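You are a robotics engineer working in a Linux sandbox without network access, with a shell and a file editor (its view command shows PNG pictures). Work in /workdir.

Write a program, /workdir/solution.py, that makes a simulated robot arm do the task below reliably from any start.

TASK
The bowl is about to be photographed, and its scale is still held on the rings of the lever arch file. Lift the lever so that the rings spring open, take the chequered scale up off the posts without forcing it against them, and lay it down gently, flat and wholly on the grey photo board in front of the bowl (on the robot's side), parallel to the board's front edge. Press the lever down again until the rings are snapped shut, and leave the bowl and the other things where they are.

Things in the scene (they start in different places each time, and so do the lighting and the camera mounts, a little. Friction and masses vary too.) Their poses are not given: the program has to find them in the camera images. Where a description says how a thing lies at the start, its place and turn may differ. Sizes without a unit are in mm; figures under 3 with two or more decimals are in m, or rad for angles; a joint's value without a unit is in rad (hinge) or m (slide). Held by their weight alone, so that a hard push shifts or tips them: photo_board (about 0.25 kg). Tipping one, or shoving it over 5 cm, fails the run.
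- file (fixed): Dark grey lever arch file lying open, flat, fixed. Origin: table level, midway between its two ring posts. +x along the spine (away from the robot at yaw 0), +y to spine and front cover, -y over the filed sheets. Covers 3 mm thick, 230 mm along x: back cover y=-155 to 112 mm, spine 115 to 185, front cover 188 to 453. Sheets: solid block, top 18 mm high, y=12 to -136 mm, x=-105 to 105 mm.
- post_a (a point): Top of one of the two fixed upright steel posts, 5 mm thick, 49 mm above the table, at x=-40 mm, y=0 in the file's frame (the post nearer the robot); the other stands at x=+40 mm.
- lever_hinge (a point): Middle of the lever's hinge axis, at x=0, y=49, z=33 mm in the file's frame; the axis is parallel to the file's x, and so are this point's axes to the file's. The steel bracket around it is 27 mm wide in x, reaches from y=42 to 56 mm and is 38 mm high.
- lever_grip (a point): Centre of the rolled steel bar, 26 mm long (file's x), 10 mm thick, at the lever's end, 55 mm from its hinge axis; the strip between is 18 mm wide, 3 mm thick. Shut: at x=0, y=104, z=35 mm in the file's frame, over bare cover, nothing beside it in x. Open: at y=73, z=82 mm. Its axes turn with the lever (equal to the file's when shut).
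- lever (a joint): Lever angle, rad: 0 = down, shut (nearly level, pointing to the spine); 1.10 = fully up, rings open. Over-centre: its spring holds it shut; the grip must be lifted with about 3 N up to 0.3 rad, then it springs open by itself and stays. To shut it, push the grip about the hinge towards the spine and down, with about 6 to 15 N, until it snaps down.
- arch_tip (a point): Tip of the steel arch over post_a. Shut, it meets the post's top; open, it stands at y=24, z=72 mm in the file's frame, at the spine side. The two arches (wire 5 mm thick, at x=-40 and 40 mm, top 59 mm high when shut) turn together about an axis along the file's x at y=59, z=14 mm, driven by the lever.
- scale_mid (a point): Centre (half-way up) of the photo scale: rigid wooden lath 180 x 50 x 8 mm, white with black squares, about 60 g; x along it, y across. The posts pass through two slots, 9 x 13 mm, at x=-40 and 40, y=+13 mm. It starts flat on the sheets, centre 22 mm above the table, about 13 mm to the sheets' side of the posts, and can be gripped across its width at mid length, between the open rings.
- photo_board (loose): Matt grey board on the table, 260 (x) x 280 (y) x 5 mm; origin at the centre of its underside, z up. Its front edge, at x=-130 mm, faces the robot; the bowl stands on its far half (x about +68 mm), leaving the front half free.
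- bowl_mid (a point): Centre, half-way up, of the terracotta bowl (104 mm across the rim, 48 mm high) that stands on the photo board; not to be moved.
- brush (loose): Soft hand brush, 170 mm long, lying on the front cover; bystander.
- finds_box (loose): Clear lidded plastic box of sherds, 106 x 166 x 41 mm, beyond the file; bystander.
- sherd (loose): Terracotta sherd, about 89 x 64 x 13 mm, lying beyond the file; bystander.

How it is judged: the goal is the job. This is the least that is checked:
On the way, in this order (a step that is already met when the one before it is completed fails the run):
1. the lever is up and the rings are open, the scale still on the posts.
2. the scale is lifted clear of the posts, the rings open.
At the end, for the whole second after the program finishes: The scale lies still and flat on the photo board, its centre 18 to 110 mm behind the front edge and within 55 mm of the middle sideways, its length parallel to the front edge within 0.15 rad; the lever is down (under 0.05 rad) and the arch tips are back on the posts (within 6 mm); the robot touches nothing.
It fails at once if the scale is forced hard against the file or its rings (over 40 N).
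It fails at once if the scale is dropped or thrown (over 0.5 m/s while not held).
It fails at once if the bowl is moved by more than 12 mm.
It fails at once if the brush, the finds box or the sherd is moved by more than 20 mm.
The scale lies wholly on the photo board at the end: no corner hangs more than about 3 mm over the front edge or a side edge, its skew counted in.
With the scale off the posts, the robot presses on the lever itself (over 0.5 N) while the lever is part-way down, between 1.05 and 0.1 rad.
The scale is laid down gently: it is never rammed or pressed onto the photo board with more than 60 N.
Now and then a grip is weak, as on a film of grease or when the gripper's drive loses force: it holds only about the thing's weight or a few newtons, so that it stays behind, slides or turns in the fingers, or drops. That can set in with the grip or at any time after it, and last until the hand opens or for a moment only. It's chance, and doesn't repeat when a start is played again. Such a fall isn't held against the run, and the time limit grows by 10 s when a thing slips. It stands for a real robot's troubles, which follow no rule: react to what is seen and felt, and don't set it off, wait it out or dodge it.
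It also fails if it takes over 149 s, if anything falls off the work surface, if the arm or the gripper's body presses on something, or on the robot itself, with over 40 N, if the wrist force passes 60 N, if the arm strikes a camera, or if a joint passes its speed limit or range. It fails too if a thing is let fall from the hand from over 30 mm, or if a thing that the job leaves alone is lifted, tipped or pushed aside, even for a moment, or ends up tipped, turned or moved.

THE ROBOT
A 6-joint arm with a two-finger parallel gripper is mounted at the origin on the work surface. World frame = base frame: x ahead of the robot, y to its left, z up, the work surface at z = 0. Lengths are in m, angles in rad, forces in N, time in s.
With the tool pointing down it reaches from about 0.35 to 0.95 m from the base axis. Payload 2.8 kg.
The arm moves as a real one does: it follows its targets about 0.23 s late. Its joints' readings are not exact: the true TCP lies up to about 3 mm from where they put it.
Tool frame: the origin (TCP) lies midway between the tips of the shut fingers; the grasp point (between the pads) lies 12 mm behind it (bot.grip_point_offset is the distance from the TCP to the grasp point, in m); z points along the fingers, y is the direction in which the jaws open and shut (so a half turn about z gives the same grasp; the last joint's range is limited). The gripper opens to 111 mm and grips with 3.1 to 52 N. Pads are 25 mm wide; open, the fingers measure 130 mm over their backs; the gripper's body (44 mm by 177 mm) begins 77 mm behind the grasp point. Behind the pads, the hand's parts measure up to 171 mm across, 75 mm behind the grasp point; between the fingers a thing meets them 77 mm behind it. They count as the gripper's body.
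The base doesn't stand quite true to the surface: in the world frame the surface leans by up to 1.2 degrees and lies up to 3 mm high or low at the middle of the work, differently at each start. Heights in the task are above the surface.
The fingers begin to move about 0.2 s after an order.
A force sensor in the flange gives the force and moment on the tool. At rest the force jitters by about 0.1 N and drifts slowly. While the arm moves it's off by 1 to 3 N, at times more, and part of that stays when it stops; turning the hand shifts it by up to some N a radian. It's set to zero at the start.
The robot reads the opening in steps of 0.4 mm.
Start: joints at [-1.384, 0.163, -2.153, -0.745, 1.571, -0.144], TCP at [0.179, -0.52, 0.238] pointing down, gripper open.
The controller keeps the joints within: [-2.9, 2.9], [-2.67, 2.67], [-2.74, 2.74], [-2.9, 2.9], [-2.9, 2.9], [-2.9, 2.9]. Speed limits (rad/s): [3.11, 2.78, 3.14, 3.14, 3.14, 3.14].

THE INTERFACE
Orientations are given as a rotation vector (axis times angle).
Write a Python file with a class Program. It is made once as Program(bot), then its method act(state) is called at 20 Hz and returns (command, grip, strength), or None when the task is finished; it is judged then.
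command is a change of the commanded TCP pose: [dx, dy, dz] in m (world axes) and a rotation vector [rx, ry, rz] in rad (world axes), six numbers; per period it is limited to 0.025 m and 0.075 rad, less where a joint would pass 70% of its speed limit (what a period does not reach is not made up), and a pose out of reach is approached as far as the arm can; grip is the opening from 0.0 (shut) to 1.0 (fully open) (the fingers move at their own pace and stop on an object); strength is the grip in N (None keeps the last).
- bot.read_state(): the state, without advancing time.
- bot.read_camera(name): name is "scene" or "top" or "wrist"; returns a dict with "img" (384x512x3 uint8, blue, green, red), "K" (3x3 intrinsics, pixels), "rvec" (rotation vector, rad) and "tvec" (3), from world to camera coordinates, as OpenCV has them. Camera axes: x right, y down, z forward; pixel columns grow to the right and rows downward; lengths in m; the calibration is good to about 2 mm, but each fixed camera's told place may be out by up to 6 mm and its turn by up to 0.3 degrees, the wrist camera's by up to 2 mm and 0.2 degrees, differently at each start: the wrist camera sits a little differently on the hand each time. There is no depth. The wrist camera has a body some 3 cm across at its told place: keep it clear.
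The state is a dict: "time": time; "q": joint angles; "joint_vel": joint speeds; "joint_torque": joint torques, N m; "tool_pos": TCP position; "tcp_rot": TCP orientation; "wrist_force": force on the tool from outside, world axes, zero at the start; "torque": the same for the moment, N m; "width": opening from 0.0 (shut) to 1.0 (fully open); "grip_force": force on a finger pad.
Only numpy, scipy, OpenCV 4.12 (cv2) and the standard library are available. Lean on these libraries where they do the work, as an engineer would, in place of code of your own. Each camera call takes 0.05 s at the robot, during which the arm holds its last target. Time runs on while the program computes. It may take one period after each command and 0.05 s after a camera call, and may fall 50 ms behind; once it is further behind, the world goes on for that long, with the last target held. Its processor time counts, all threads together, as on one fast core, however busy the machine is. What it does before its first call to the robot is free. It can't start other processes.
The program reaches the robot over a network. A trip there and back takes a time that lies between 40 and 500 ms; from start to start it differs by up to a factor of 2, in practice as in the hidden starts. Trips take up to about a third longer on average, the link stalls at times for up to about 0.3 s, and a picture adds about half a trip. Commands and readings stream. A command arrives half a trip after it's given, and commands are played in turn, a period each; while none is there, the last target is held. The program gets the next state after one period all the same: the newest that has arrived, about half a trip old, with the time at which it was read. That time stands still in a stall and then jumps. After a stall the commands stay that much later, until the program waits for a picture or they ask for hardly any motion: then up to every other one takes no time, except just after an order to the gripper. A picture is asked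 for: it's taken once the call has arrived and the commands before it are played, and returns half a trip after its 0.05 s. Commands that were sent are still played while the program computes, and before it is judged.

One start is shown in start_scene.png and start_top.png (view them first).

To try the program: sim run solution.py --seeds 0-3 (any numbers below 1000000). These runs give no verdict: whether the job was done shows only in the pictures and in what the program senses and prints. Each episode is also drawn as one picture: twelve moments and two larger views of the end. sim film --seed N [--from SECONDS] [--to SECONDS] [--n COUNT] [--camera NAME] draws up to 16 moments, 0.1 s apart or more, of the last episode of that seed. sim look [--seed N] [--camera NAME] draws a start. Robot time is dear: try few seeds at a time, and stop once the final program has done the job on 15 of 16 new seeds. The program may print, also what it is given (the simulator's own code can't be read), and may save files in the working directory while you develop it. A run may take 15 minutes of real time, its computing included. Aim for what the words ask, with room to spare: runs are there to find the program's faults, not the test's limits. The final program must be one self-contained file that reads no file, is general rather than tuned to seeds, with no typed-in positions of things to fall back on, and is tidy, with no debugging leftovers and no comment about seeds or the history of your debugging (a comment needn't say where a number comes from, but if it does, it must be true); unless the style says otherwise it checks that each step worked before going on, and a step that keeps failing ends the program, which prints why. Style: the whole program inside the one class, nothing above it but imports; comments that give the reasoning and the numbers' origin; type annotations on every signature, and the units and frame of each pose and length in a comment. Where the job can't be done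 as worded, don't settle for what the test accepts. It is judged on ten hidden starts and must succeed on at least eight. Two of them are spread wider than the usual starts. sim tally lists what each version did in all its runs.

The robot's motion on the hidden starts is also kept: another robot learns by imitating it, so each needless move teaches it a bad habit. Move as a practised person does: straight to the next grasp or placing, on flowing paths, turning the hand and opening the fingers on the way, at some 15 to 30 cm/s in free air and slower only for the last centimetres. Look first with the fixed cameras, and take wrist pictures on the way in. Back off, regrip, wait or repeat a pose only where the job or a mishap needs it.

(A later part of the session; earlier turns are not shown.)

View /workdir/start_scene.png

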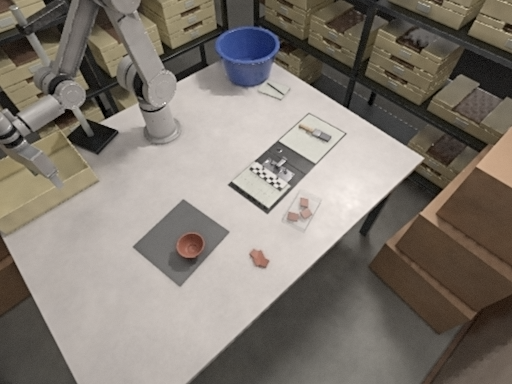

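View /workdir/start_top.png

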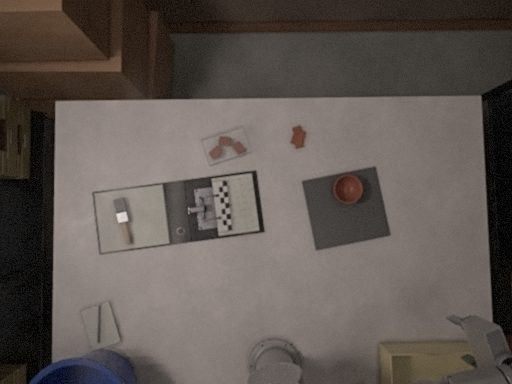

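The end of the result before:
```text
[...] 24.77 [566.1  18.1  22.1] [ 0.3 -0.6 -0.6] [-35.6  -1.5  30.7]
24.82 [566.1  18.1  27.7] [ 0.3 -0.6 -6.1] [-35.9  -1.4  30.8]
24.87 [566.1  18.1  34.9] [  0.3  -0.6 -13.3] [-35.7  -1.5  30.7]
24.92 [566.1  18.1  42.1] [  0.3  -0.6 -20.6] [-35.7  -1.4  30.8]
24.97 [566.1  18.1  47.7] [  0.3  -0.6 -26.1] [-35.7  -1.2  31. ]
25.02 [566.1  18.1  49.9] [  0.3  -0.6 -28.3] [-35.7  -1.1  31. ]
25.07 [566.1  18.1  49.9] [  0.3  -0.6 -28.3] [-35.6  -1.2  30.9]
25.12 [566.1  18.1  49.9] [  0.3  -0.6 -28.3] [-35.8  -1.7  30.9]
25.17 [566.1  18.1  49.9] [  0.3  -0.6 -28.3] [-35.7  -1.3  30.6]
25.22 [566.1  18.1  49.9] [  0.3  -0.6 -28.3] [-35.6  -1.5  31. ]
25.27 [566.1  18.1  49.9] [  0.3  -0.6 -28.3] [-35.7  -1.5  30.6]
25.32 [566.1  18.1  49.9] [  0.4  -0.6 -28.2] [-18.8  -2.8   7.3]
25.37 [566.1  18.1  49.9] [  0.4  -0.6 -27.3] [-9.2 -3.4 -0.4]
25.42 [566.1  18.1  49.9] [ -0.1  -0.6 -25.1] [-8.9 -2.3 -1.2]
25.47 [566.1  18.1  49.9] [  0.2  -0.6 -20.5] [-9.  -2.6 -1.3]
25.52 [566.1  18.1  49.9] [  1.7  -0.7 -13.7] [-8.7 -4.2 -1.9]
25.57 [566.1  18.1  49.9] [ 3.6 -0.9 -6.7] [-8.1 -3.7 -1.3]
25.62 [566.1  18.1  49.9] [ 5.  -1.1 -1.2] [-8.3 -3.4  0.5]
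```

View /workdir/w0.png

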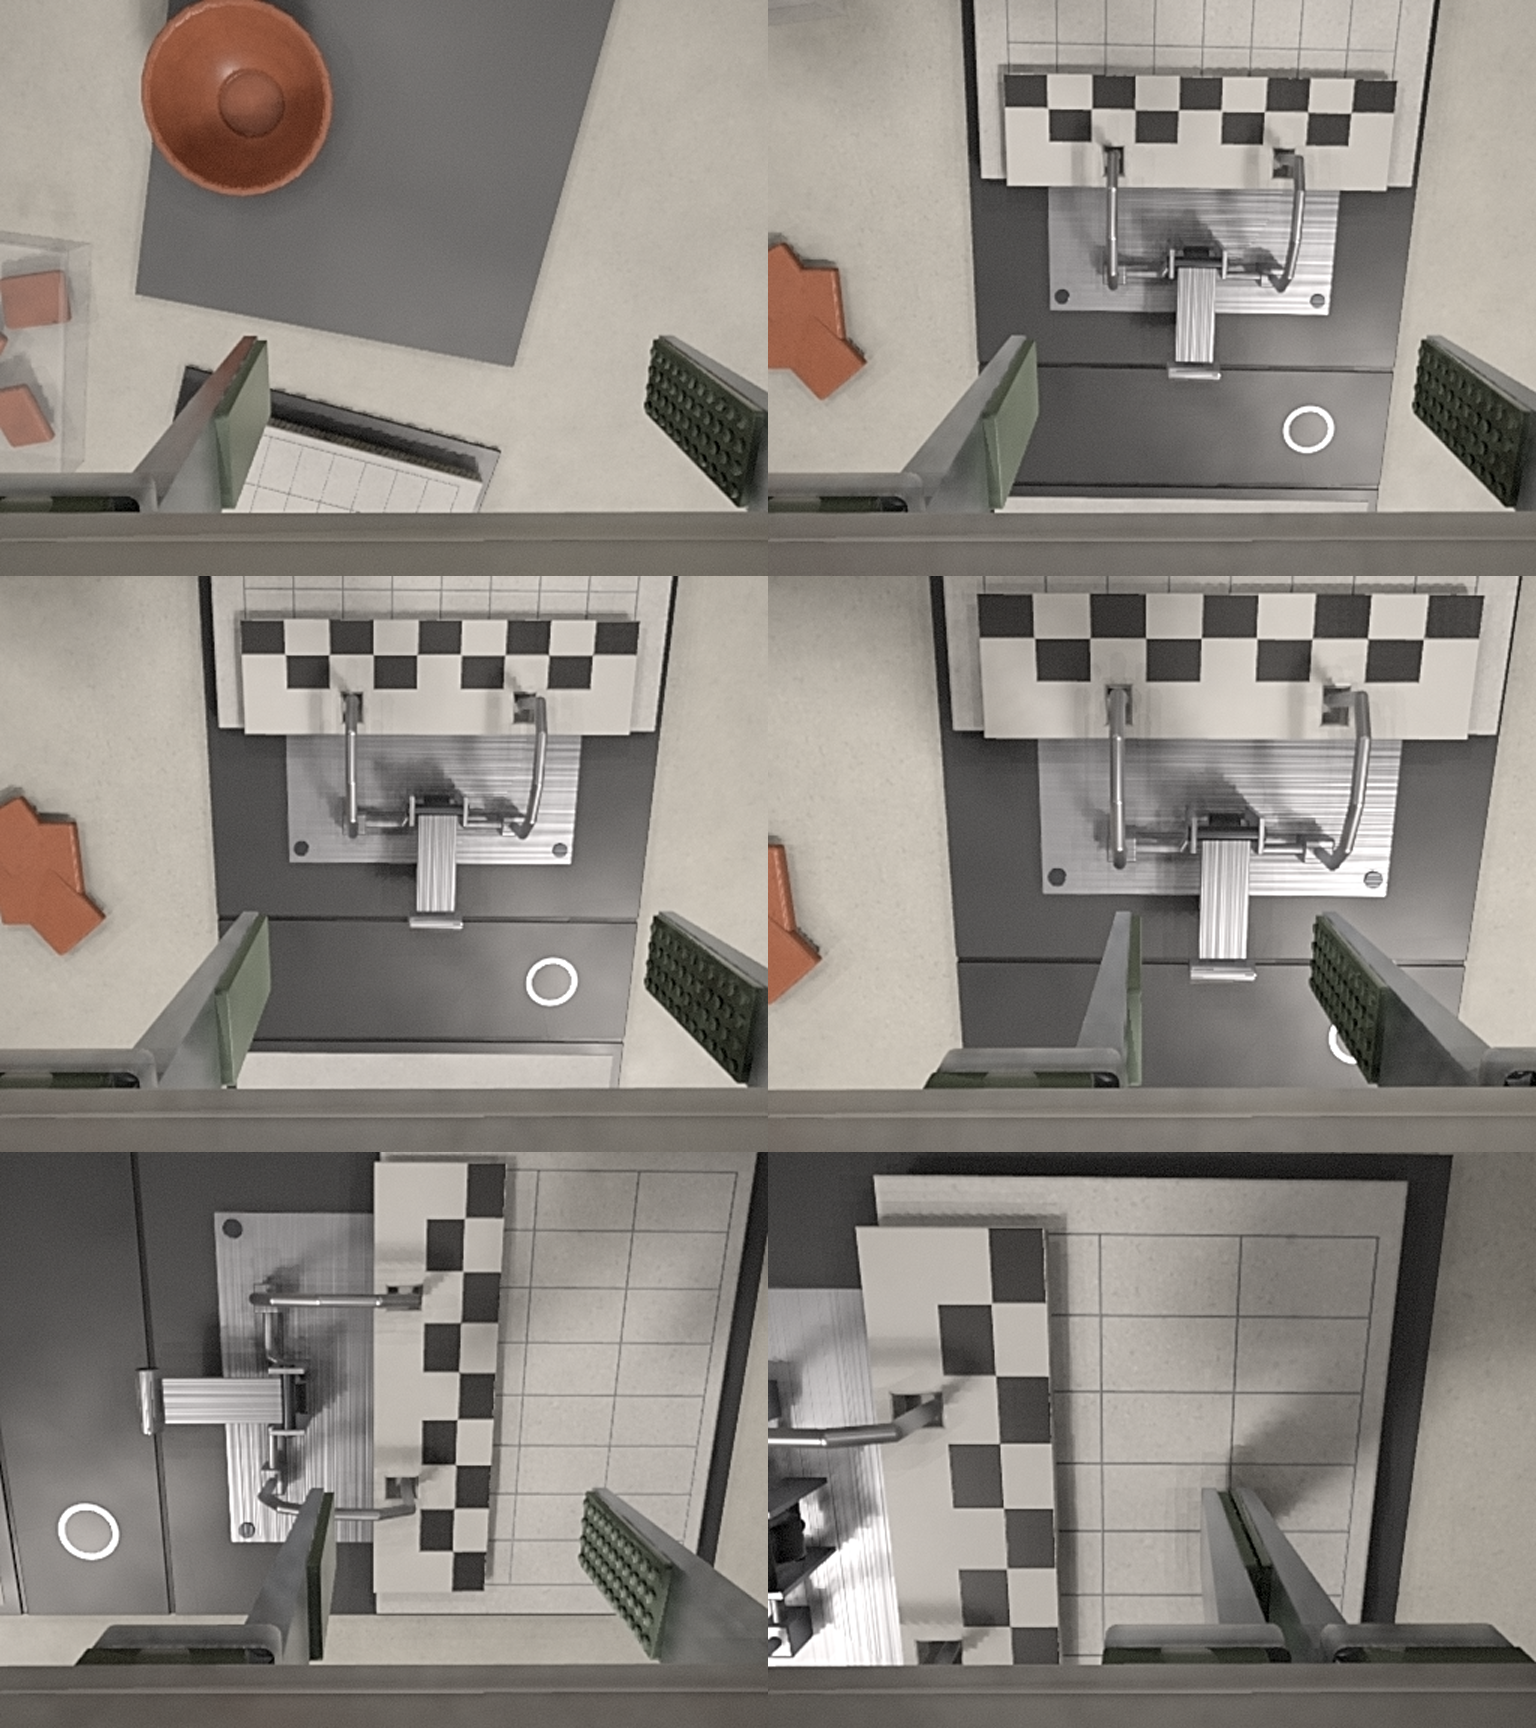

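```bash
cd /workdir; python3 -c "import matplotlib; print(matplotlib.__version__)"; python3 - <<'E'
import pickle,numpy as np
from scipy.spatial.transform import Rotation as R
log,pics=pickle.load(open('data/p1_00.pkl','rb'))
for c in pics:
    if c['tag'] in('top','scene'): continue
    Rm=R.from_rotvec(np.ravel(c['rvec'])).as_matrix(); C=-Rm.T@np.ravel(c['tvec'])
    Rt=R.from_rotvec(c['cmd'][1]).as_matrix()
    print(c['tag'],c['state']['time'],np.round((C-Rt@[.06795,-.02353,-.1625]-c['cmd'][0])*1e3,1),np.round((c['state']['tool_pos']-c['cmd'][0])*1e3,1))
for s,p,r in log[:330:2]: print(round(s['time'],2),np.round(p*1e3,1),np.round((s['tool_pos'])*1e3,1),np.round((R.from_rotvec(s['tcp_rot'])*R.from_rotvec(r).inv()).as_rotvec()*1e3),np.round(s['wrist_force'],1),round(s['width']*111,1))
E
```

```bash
cd /workdir; for s in $(seq 20 43); do sim look --seed $s --camera wrist >/dev/null; done; ls pics | tr '\n' ' '; python3 -c "
import cv2,numpy as np,glob
f=sorted(glob.glob('pics/look_*'),key=lambda s:int(s[10:-4]))[-24:]
im=[cv2.imread(k) for k in f]
im=[cv2.resize(np.hstack([i[205:345,115:195],i[205:345,415:512]]),None,fx=2,fy=2,interpolation=cv2.INTER_CUBIC) for i in im]
cv2.imwrite('t2.png',np.vstack([np.hstack(im[i:i+4]) for i in range(0,24,4)]))"
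```

View /workdir/t2.png

```text
board_moving 4.1667 [-7.4 -6.2  2.7] [-0.3 -1.4  1.5]
file_moving 6.9333 [ -3.4 -12.6   0.8] [-1.2 -2.2  0.2]
file 8.2 [ 0.2 -0.2  0.7] [ 0.1 -0.5  0.6]
file_low 9.8167 [ 0.8 -0.1  3.2] [ 0.3 -0.3  0.9]
scale 13.6917 [-0.2 -0.   0.3] [ 0.1 -0.5  0.5]
shut 16.4667 [-0.2 -0.1  1. ] [ 0.1 -0.4  0.7]
0.0 [ 178.5 -519.7  237.8] [ 178.5 -519.7  237.8] [0. 0. 0.] [0. 0. 0.] 111.0
0.65 [ 179.7 -518.5  237.8] [ 178.5 -519.7  237.8] [0. 0. 1.] [-0.  -0.1  0.1] 111.0
0.75 [ 183.  -515.   237.6] [ 178.5 -519.7  237.8] [0. 0. 3.] [0.2 0.  0.3] 111.0
0.85 [ 188.3 -509.4  237.3] [ 178.6 -519.7  237.8] [ 0. -0.  8.] [-0.  -0.1  0.1] 111.0
0.95 [ 195.5 -501.8  236.9] [ 178.5 -519.7  237.8] [ 0.  0. 13.] [-0.  -0.3  0.1] 111.0
1.05 [ 204.4 -492.4  236.5] [ 178.5 -519.7  237.8] [ 0.  0. 20.] [-0.1 -0.2 -0.1] 111.0
1.15 [ 214.8 -481.4  235.9] [ 178.5 -519.7  237.8] [ 0.  0. 28.] [ 0.1 -0.1 -0.1] 111.0
1.25 [ 226.6 -468.9  235.3] [ 178.7 -519.7  238. ] [ 0.  0. 33.] [-0.2 -0.4 -0.2] 111.0
1.35 [ 239.7 -455.1  234.6] [ 181.8 -518.1  239.2] [-2. -0. 39.] [-0.9 -0.4 -0.7] 111.0
1.45 [ 253.8 -440.2  233.9] [ 187.1 -511.8  238.5] [-1. -0. 48.] [-0.4 -1.2 -0.4] 111.0
1.55 [ 268.8 -424.3  233.1] [ 194.4 -504.   238.1] [-1. -0. 55.] [-0.7  0.5 -0.2] 111.0
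1.65 [ 284.5 -407.6  232.3] [ 203.2 -494.7  237.6] [-1. -0. 61.] [0.6 1.  0.2] 111.0
1.75 [ 300.9 -390.3  231.4] [ 213.3 -484.   237. ] [-1. -0. 67.] [-0.2  1.  -1.3] 111.0
1.85 [ 317.7 -372.6  230.5] [ 224.7 -472.1  236.4] [-1. -0. 71.] [ 0.8 -0.6 -0.9] 111.0
1.95 [ 334.7 -354.5  229.6] [ 237.4 -458.9  235.8] [-1. -0. 75.] [ 1.7  0.2 -1.1] 111.0
2.05 [ 351.9 -336.4  228.7] [ 251.1 -444.5  235.2] [-1. -0. 77.] [ 1.9 -0.2 -0. ] 111.0
2.15 [ 369.  -318.2  227.8] [ 265.8 -429.2  234.5] [-2. -0. 79.] [-0.9  1.  -0.9] 111.0
2.25 [ 386.  -300.3  226.9] [ 281.3 -412.9  233.8] [-2. -1. 80.] [ 0.6 -0.4  1.1] 111.0
2.35 [ 402.6 -282.8  226. ] [ 297.4 -396.   233. ] [-2. -1. 81.] [ 0.7 -0.5 -1.3] 111.0
2.45 [ 418.7 -265.8  225.2] [ 313.9 -378.5  232.2] [-2. -1. 80.] [ 0.2  1.  -0.8] 111.0
2.55 [ 434.1 -249.5  224.4] [ 330.8 -360.7  231.3] [-2. -1. 79.] [ 0.7 -0.4 -0.3] 111.0
2.65 [ 448.6 -234.   223.6] [ 347.9 -342.7  230.5] [-2. -1. 77.] [ 1.2 -0.5 -0.5] 111.0
2.75 [ 462.2 -219.7  222.9] [ 365.  -324.8  230.8] [-4. -3. 75.] [ 1.8  0.8 -1.7] 111.0
2.85 [ 474.7 -206.5  222.2] [ 381.5 -306.5  231.4] [-6. -5. 71.] [ 1.6 -2.   0.8] 111.0
2.95 [ 485.8 -194.7  221.6] [ 396.5 -287.3  229.4] [-4. -4. 67.] [ 2.  -0.3  1.1] 111.0
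3.05 [ 495.5 -184.5  221.1] [ 411.3 -269.2  227. ] [-1. -1. 63.] [ 1.6 -1.9  0.5] 111.0
3.15 [ 503.5 -176.   220.7] [ 426.8 -252.9  226.2] [-1. -1. 57.] [ 1.8 -0.1 -1. ] 111.0
3.25 [ 509.8 -169.3  220.4] [ 441.3 -237.4  225.4] [-1. -1. 51.] [ 1.7 -1.   0.5] 111.0
3.35 [ 514.1 -164.8  220.1] [ 455.  -222.8  224.7] [-1. -1. 44.] [ 1.  -2.5  0.1] 111.0
3.45 [ 516.4 -162.4  220. ] [ 467.5 -209.4  224. ] [-1. -1. 36.] [ 0.9 -0.4  1.4] 111.0
4.22 [ 516.8 -161.5  219.9] [ 516.8 -163.3  221.6] [-3. -4.  1.] [ 2.6 -0.4  0.2] 111.0
4.32 [ 517.8 -157.2  219. ] [ 516.7 -162.9  221.3] [-2. -2.  4.] [ 2.3 -0.4 -0.8] 111.0
4.42 [ 519.8 -148.9  217.3] [ 516.7 -162.9  221.1] [-2. -1. 10.] [ 1.7 -0.4 -0.9] 111.0
4.52 [ 522.7 -137.1  214.8] [ 516.7 -162.8  220.9] [-2. -1. 20.] [ 2.  -0.8 -0.8] 111.0
4.62 [ 526.3 -122.3  211.7] [ 516.7 -162.7  220.8] [-2. -0. 32.] [ 1.8 -1.  -0.6] 111.0
4.72 [ 530.5 -104.8  208.1] [ 516.8 -162.5  220.7] [-2. -0. 46.] [ 1.8 -0.9 -0.3] 111.0
4.82 [535.2 -85.2 204. ] [ 517.2 -161.2  220.5] [-2.  0. 60.] [ 1.9 -1.2 -0.7] 111.0
4.92 [540.3 -63.8 199.6] [ 518.3 -157.2  219.8] [-1.  1. 73.] [ 2.6 -0.9 -0. ] 111.0
5.02 [545.8 -41.1 194.9] [ 520.6 -149.9  218.7] [-1.  2. 85.] [ 2.3 -1.7 -0.9] 111.0
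5.12 [551.5 -17.6 190. ] [ 524.7 -139.7  217.8] [-3. -2. 95.] [ 0.9 -1.3 -0.7] 111.0
5.22 [557.3   6.4 185. ] [ 527.7 -125.7  214.5] [ -2.  -1. 104.] [ 3.6 -2.5  0.3] 111.0
5.32 [563.   30.4 180. ] [ 531.8 -109.3  211.2] [ -2.  -1. 110.] [ 2.8 -1.4 -2.4] 111.0
5.42 [568.7  54.  175.1] [536.5 -90.6 207.4] [ -2.  -1. 114.] [ 1.4 -0.6 -1.9] 111.0
5.52 [574.2  76.7 170.4] [541.3 -70.  202.9] [ -2.  -1. 116.] [ 1.4 -3.   1.9] 111.0
5.62 [579.3  98.1 166. ] [545.1 -47.6 196.9] [ -1.   2. 115.] [ 1.8 -0.7  0.2] 111.0
5.72 [584.1 117.7 161.9] [548.  -24.1 189.8] [  0.   8. 113.] [ 3.5 -3.3  0.8] 111.0
5.82 [588.3 135.1 158.3] [553.4  -0.6 184.6] [  0.   9. 108.] [ 3.1 -2.6  0.4] 111.0
5.92 [591.8 150.  155.2] [559.2  23.  179.8] [ -0.   9. 101.] [ 4.2 -2.9  0.6] 111.0
6.02 [594.7 161.7 152.7] [564.7  46.3 174.9] [-1.  9. 92.] [ 3.  -1.1  0.5] 111.0
6.12 [596.7 170.  151. ] [570.1  68.9 170.1] [-1.  9. 81.] [ 3.1 -1.3 -0.3] 111.0
6.22 [597.7 174.4 150.1] [575.1  90.3 165.5] [-2.  9. 68.] [ 3.3 -4.4  0.4] 111.0
6.98 [597.8 174.9 150. ] [597.3 173.2 150.7] [-2.  1.  1.] [ 3.7 -1.9 -0.1] 111.0
7.08 [597.8 174.9 150. ] [597.8 173.7 151. ] [-2.  0.  0.] [ 3.9 -2.2 -0.7] 111.0
7.18 [597.8 174.9 150. ] [597.9 174.  150.9] [-2.  0. -0.] [ 3.5 -1.7 -0.3] 111.0
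7.28 [597.8 174.9 150. ] [597.9 174.1 150.8] [-2.  0. -0.] [ 4.2 -1.8 -0.5] 111.0
7.38 [597.8 174.9 150. ] [597.9 174.3 150.7] [-2.  0. -0.] [ 4.2 -2.3 -0.6] 111.0
7.48 [597.8 174.9 150. ] [597.9 174.3 150.6] [-2.  0. -0.] [ 4.3 -2.1 -0.8] 111.0
8.25 [597.8 174.9 146.7] [597.9 174.4 150.6] [-2.  0. -0.] [ 4.5 -2.1 -0.5] 111.0
8.35 [597.8 174.9 126.4] [597.9 174.4 150.6] [-2.  0. -0.] [ 4.4 -2.1 -0.4] 111.0
8.45 [597.8 174.9 101.9] [597.9 174.4 150.6] [-2.  0. -0.] [ 4.6 -1.8 -0.5] 111.0
8.55 [597.8 174.9  90. ] [597.9 174.4 150.6] [-2.  0. -0.] [ 4.3 -2.  -0.8] 111.0
8.65 [597.8 174.9  90. ] [597.9 174.4 150.6] [-2.  0. -0.] [ 4.6 -2.2 -0.8] 111.0
8.75 [597.8 174.9  90. ] [598.4 174.5 150.6] [-2. -1. -0.] [ 4.9 -1.7 -0.4] 111.0
8.85 [597.8 174.9  90. ] [601.5 175.  147.7] [ -0. -10.  -0.] [ 3.  -1.5  0.1] 109.0
8.95 [597.8 174.9  90. ] [604.6 175.5 134.8] [  1. -16.  -0.] [ 1.9 -3.7  0.2] 98.6
9.05 [597.8 174.9  90. ] [603.2 175.2 113.9] [-0. -9. -0.] [ 2.6 -3.2 -0.3] 86.6
9.15 [597.8 174.9  90. ] [601.  174.9  98.7] [-2. -0. -0.] [ 5.  -1.6 -0.5] 74.2
10.57 [597.5 174.3  90.2] [598.  174.6  90.7] [ -1.   0. -12.] [ 4.2 -2.6  0.4] 49.9
10.68 [596.5 172.7  90.6] [598.  174.6  90.7] [ -1.   0. -46.] [ 4.3 -2.5  0.5] 49.9
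10.78 [594.9 170.1  91.3] [598.  174.6  90.7] [  -1.    0. -100.] [ 4.5 -2.5  0.4] 49.9
10.88 [592.8 166.7  92.2] [598.  174.6  90.7] [  -1.    0. -171.] [ 4.5 -2.6  0.5] 49.9
10.97 [590.3 162.6  93.3] [597.9 174.6  90.7] [  -1.    0. -257.] [ 4.5 -2.9  0.5] 49.9
11.07 [587.5 157.9  94.5] [597.7 174.6  90.6] [  -1.    1. -354.] [ 4.1 -2.4 -0.2] 49.9
11.18 [584.3 152.8  95.9] [596.7 174.4  89.9] [  -2.    2. -443.] [ 3.1 -1.9 -0.9] 56.7
11.28 [581.  147.3  97.3] [595.2 174.2  89. ] [  -3.    3. -524.] [ 2.7 -1.8 -0.1] 67.9
11.38 [577.5 141.6  98.8] [592.4 173.7  87.2] [  -4.    7. -591.] [ 3.7 -2.1 -0. ] 71.4
11.47 [574.  135.8 100.4] [589.4 171.8  86.2] [  -6.   10. -644.] [ 3.2 -0.8 -3. ] 72.2
11.57 [570.5 130.  101.9] [587.1 168.2  87.2] [  -6.    9. -684.] [ 2.8 -0.4 -0.3] 72.2
11.68 [567.1 124.4 103.4] [584.6 163.7  88.7] [  -6.    9. -708.] [ 1.4 -1.5  0.3] 72.2
11.78 [563.8 119.1 104.8] [581.8 158.8  90.2] [  -6.    8. -717.] [ 0.7 -0.5  0.1] 72.2
11.88 [560.8 114.1 106.1] [578.6 153.5  91.7] [  -5.    8. -710.] [-1.  -0.8 -0.6] 72.2
11.97 [558.2 109.7 107.3] [575.3 147.9  93.2] [  -5.    8. -686.] [-1.2 -0.7 -0.9] 72.2
12.07 [555.9 106.  108.3] [571.9 142.2  94.8] [  -5.    8. -647.] [-2.   1.2 -0.6] 72.2
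12.18 [554.  102.9 109.1] [568.6 136.5  96.4] [  -4.    8. -592.] [-3.5  0.3 -1.7] 72.2
12.28 [552.7 100.8 109.7] [565.2 130.9  97.9] [  -4.    8. -520.] [-5.6  1.8 -0.5] 72.2
12.38 [552.   99.7 110. ] [562.1 125.5  99.4] [  -3.    8. -433.] [-6.3 -0.1 -1.1] 72.2
12.47 [552.   99.5 110. ] [559.1 120.5 100.8] [  -3.    8. -333.] [-7.2 -0.1  0.8] 72.2
12.57 [552.   99.5 110. ] [556.5 115.9 102.1] [  -2.    8. -240.] [-7.2  0.3 -0.3] 72.2
12.68 [552.   99.5 110. ] [554.2 112.  103.2] [  -2.    8. -159.] [-8.7 -2.1 -0.7] 72.2
12.78 [552.   99.5 110. ] [552.3 108.8 104.1] [ -2.   8. -94.] [-8.1 -1.4 -1.2] 72.2
12.88 [552.   99.5 110. ] [550.9 106.4 104.8] [ -2.   8. -47.] [-9.4 -2.6 -0.1] 72.2
12.97 [552.   99.5 110. ] [550.1 104.9 105.3] [ -1.   8. -18.] [-8.1 -3.3  0. ] 72.2
14.4 [552.2  98.2 108.7] [552.   99.2 110.6] [-0. -1. -0.] [-9.8 -2.9 -0.6] 72.2
14.5 [553.9  88.5  99.7] [552.   99.2 110.6] [-0. -1. -0.] [-10.   -2.7  -0.5] 72.2
14.6 [556.6  72.7  84.9] [552.   99.2 110.6] [-0. -1. -0.] [-9.8 -2.6 -0.3] 72.2
14.7 [559.8  54.1  67.6] [552.1  99.2 110.6] [-0. -1. -0.] [-9.8 -3.1 -0.2] 72.2
14.8 [562.9  36.5  51.2] [552.   99.2 110.6] [-0. -1. -0.] [-10.   -3.   -0.6] 72.2
14.9 [565.2  23.3  38.8] [552.1  99.  110.7] [-0. -2.  1.] [-10.5  -2.9  -1.2] 72.2
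15.0 [566.1  18.1  34. ] [554.5  96.1 112. ] [  0. -11.   2.] [-10.1  -2.5  -0.3] 70.2
15.1 [566.1  18.1  34. ] [557.1  87.6 106.3] [  0. -15.   2.] [-9.9 -0.8  1.7] 59.9
15.2 [566.1  18.1  34. ] [559.   74.1  92.1] [ -0. -11.   2.] [-8.9 -3.3 -0. ] 47.9
15.3 [566.1  18.1  34. ] [560.5  57.9  75. ] [-0. -6.  1.] [-10.1  -3.1  -0.7] 35.5
15.4 [566.1  18.1  34. ] [560.2  42.   57.6] [-0.  1. -0.] [-8.9 -3.5  0.5] 23.2
15.5 [566.1  18.1  34. ] [559.   29.6  43.4] [ 1.  9. -2.] [-9.2 -3.9  0. ] 10.8
15.6 [566.1  18.1  34. ] [561.1  22.6  36.9] [ 1.  7. -2.] [-8.5 -3.7 -0.3] 1.6
15.7 [566.1  18.1  34. ] [563.8  19.8  35.9] [ 0.  2. -1.] [-8.7 -2.3  0.1] 0.4
15.8 [566.1  18.1  34. ] [565.5  18.8  36.4] [-0. -2. -0.] [-9.3 -2.2 -0.7] 0.4
16.57 [566.1  18.1  34. ] [566.1  17.7  34.7] [-0. -2.  0.] [-9.4 -2.2 -0.1] 0.4
16.67 [566.1  18.1  34. ] [566.1  17.7  34.6] [-0. -1. -0.] [-9.6 -2.3 -0.1] 0.4
16.77 [566.1  18.1  33.8] [566.1  17.7  34.6] [-0. -1. -0.] [-9.7 -2.5 -0.3] 0.4
16.87 [566.1  18.1  33.6] [566.1  17.7  34.6] [-0. -1.  0.] [-9.6 -2.2 -0.4] 0.4
16.97 [566.1  18.1  33.4] [566.1  17.7  34.6] [-0. -1. -0.] [-9.7 -2.5 -0.4] 0.4
17.07 [566.1  18.1  33.2] [566.1  17.7  34.6] [-0. -1. -0.] [-9.6 -2.5 -0.4] 0.4
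17.17 [566.1  18.1  33. ] [566.1  17.7  34.6] [-0. -1.  0.] [-9.6 -2.4 -0.1] 0.4
17.27 [566.1  18.1  32.8] [566.1  17.7  34.5] [-0. -1.  0.] [-9.6 -2.4 -0.4] 0.4
17.37 [566.1  18.1  32.6] [566.   17.7  34.3] [-0. -1. -0.] [-9.5 -2.8 -0.5] 0.4
17.47 [566.1  18.1  32.4] [566.   17.7  34.1] [-0. -1. -0.] [-9.5 -3.6 -0.6] 0.4
17.57 [566.1  18.1  32.2] [566.2  17.7  34.1] [-0. -2. -0.] [-9.7 -3.1 -1.5] 0.4
17.67 [566.1  18.1  32. ] [566.1  17.7  33.9] [-0. -1. -0.] [-10.1  -3.6  -1. ] 0.4
17.77 [566.1  18.1  31.8] [566.1  17.7  33.6] [-0. -1. -0.] [-10.3  -3.1  -1.1] 0.4
17.87 [566.1  18.1  31.6] [566.   17.7  33.4] [-0. -1. -0.] [-9.9 -3.  -0.8] 0.4
17.97 [566.1  18.1  31.4] [566.   17.7  33.2] [-0. -1. -0.] [-9.7 -2.9 -0.6] 0.4
18.07 [566.1  18.1  31.2] [565.9  17.8  33. ] [-0. -1. -0.] [-9.4 -2.5 -0.1] 0.4
18.17 [566.1  18.1  31. ] [565.9  17.8  32.7] [-0. -1. -0.] [-9.1 -2.6 -0.6] 0.4
18.27 [566.1  18.1  30.8] [565.9  17.8  32.5] [-0. -1. -0.] [-9.6 -2.9 -0.7] 0.4
18.37 [566.1  18.1  30.6] [566.5  17.7  32.7] [-0. -2.  0.] [-9.4 -3.7 -0.1] 0.4
18.47 [566.1  18.1  30.4] [566.5  17.7  32.5] [-0. -2. -0.] [-9.2 -3.6 -0.4] 0.4
18.57 [566.1  18.1  30.2] [566.5  17.7  32.2] [-0. -2. -0.] [-9.3 -3.3  0.2] 0.4
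18.67 [566.1  18.1  30. ] [566.5  17.7  32. ] [-0. -2. -0.] [-9.5 -3.3 -0.3] 0.4
18.77 [566.1  18.1  29.8] [566.4  17.7  31.8] [-0. -2. -0.] [-9.6 -3.2 -0.3] 0.4
18.87 [566.1  18.1  29.6] [566.4  17.7  31.6] [-0. -2. -0.] [-9.2 -3.2 -0.3] 0.4
18.97 [566.1  18.1  29.4] [566.4  17.7  31.4] [-0. -2. -0.] [-9.2 -3.3 -0.4] 0.4
19.07 [566.1  18.1  29.2] [566.3  17.7  31.2] [-0. -2. -0.] [-9.1 -3.7 -0.4] 0.4
19.17 [566.1  18.1  29. ] [566.3  17.7  30.9] [-0. -2. -0.] [-8.7 -3.2 -0.2] 0.4
19.27 [566.1  18.1  28.8] [566.3  17.7  30.7] [-0. -2. -0.] [-9.1 -3.  -0.4] 0.4
19.37 [566.1  18.1  28.6] [566.2  17.7  30.5] [-0. -2. -0.] [-9.5 -3.4 -0.7] 0.4
19.47 [566.1  18.1  28.4] [566.2  17.7  30.3] [-0. -2. -0.] [-9.4 -3.2 -0.4] 0.4
19.57 [566.1  18.1  28.2] [566.2  17.7  30.1] [-0. -1. -0.] [-8.7 -3.1 -0.1] 0.4
19.67 [566.1  18.1  28. ] [566.1  17.7  29.9] [-0. -1. -0.] [-9.  -2.4 -0.2] 0.4
19.77 [566.1  18.1  27.8] [566.1  17.7  29.6] [-0. -1. -0.] [-8.7 -2.7  0.1] 0.4
19.87 [566.1  18.1  27.6] [566.1  17.7  29.4] [-0. -1.  0.] [-9.1 -3.2 -0. ] 0.4
19.97 [566.1  18.1  27.4] [566.   17.7  29.2] [-0. -1. -0.] [-8.8 -2.9  0.4] 0.4
20.07 [566.1  18.1  27.2] [566.   17.7  29. ] [-0. -1. -0.] [-8.7 -2.5  0. ] 0.4
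20.17 [566.1  18.1  27. ] [565.9  17.7  28.8] [-0. -1. -0.] [-9.  -2.5  0.4] 0.4
20.27 [566.1  18.1  26.8] [565.9  17.7  28.6] [-0. -1. -0.] [-8.9 -2.6 -0. ] 0.4
20.37 [566.1  18.1  26.6] [565.9  17.8  28.3] [-0. -1. -0.] [-9.2 -3.1  0.4] 0.4
20.47 [566.1  18.1  26.4] [565.8  17.8  28.1] [-0. -1. -0.] [-8.8 -3.1 -0.1] 0.4
20.57 [566.1  18.1  26.2] [565.8  17.8  27.9] [-0. -1. -0.] [-8.6 -3.  -0.2] 0.4
20.67 [566.1  18.1  26. ] [565.8  17.8  27.7] [-0. -1.  0.] [-8.3 -2.7 -0.4] 0.4
20.77 [566.1  18.1  25.8] [565.7  17.8  27.5] [-0. -1. -0.] [-8.7 -2.7  0. ] 0.4
20.87 [566.1  18.1  25.6] [566.1  17.7  27.4] [-0. -1. -0.] [-8.8 -2.9 -0.1] 0.4
20.97 [566.1  18.1  25.4] [566.5  17.7  27.4] [-0. -2. -0.] [-9.1 -3.  -0.6] 0.4
21.07 [566.1  18.1  25.2] [566.4  17.7  27.2] [-0. -2. -0.] [-9.2 -2.9 -0.2] 0.4
21.17 [566.1  18.1  25. ] [566.4  17.7  27. ] [-0. -2. -0.] [-9.2 -2.8 -0. ] 0.4
21.27 [566.1  18.1  24.8] [566.3  17.7  26.8] [-0. -2. -0.] [-9.1 -2.6  0.2] 0.4
21.37 [566.1  18.1  24.6] [566.3  17.7  26.5] [-0. -2.  0.] [-9.5 -2.5  0.4] 0.4
21.47 [566.1  18.1  24.4] [566.3  17.7  26.3] [-0. -2. -0.] [-9.5 -2.5 -0.1] 0.4
21.57 [566.1  18.1  24.2] [566.2  17.7  26.1] [-0. -2. -0.] [-9.  -2.1 -0.4] 0.4
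21.67 [566.1  18.1  24. ] [566.2  17.7  25.9] [-0. -2. -0.] [-9.  -2.3 -0.6] 0.4
21.77 [566.1  18.1  23.8] [566.1  17.7  25.7] [-0. -1. -0.] [-8.8 -1.9 -0.2] 0.4
21.87 [566.1  18.1  23.6] [566.1  17.7  25.4] [-0. -1. -0.] [-8.8 -2.3  0.2] 0.4
21.97 [566.1  18.1  23.4] [566.1  17.7  25.2] [-0. -1.  0.] [-9.2 -2.3  0. ] 0.4
22.07 [566.1  18.1  23.2] [566.   17.7  25. ] [-0. -1. -0.] [-8.9 -2.4  0.4] 0.4
22.17 [566.1  18.1  23. ] [566.   17.8  24.8] [-0. -1. -0.] [-9.3 -2.5 -0.1] 0.4
22.27 [566.1  18.1  22.8] [565.9  17.7  24.6] [-0. -1. -0.] [-9.3 -2.2  0. ] 0.4
Traceback (most recent call last):
  File "<string>", line 1, in <module>
    import matplotlib; print(matplotlib.__version__)
    ^^^^^^^^^^^^^^^^^
ModuleNotFoundError: No module named 'matplotlib'
```

```text
film_4_0.png film_4_1.png film_5_0.png look_1.png look_10.png look_11.png look_12.png look_13.png look_14.png look_15.png look_16.png look_17.png look_18.png look_19.png look_2.png look_20.png look_21.png look_22.png look_23.png look_24.png look_25.png look_26.png look_27.png look_28.png look_29.png look_3.png look_30.png look_31.png look_32.png look_33.png look_34.png look_35.png look_36.png look_37.png look_38.png look_39.png look_4.png look_40.png look_5.png look_6.png look_7.png look_8.png look_9.png
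```

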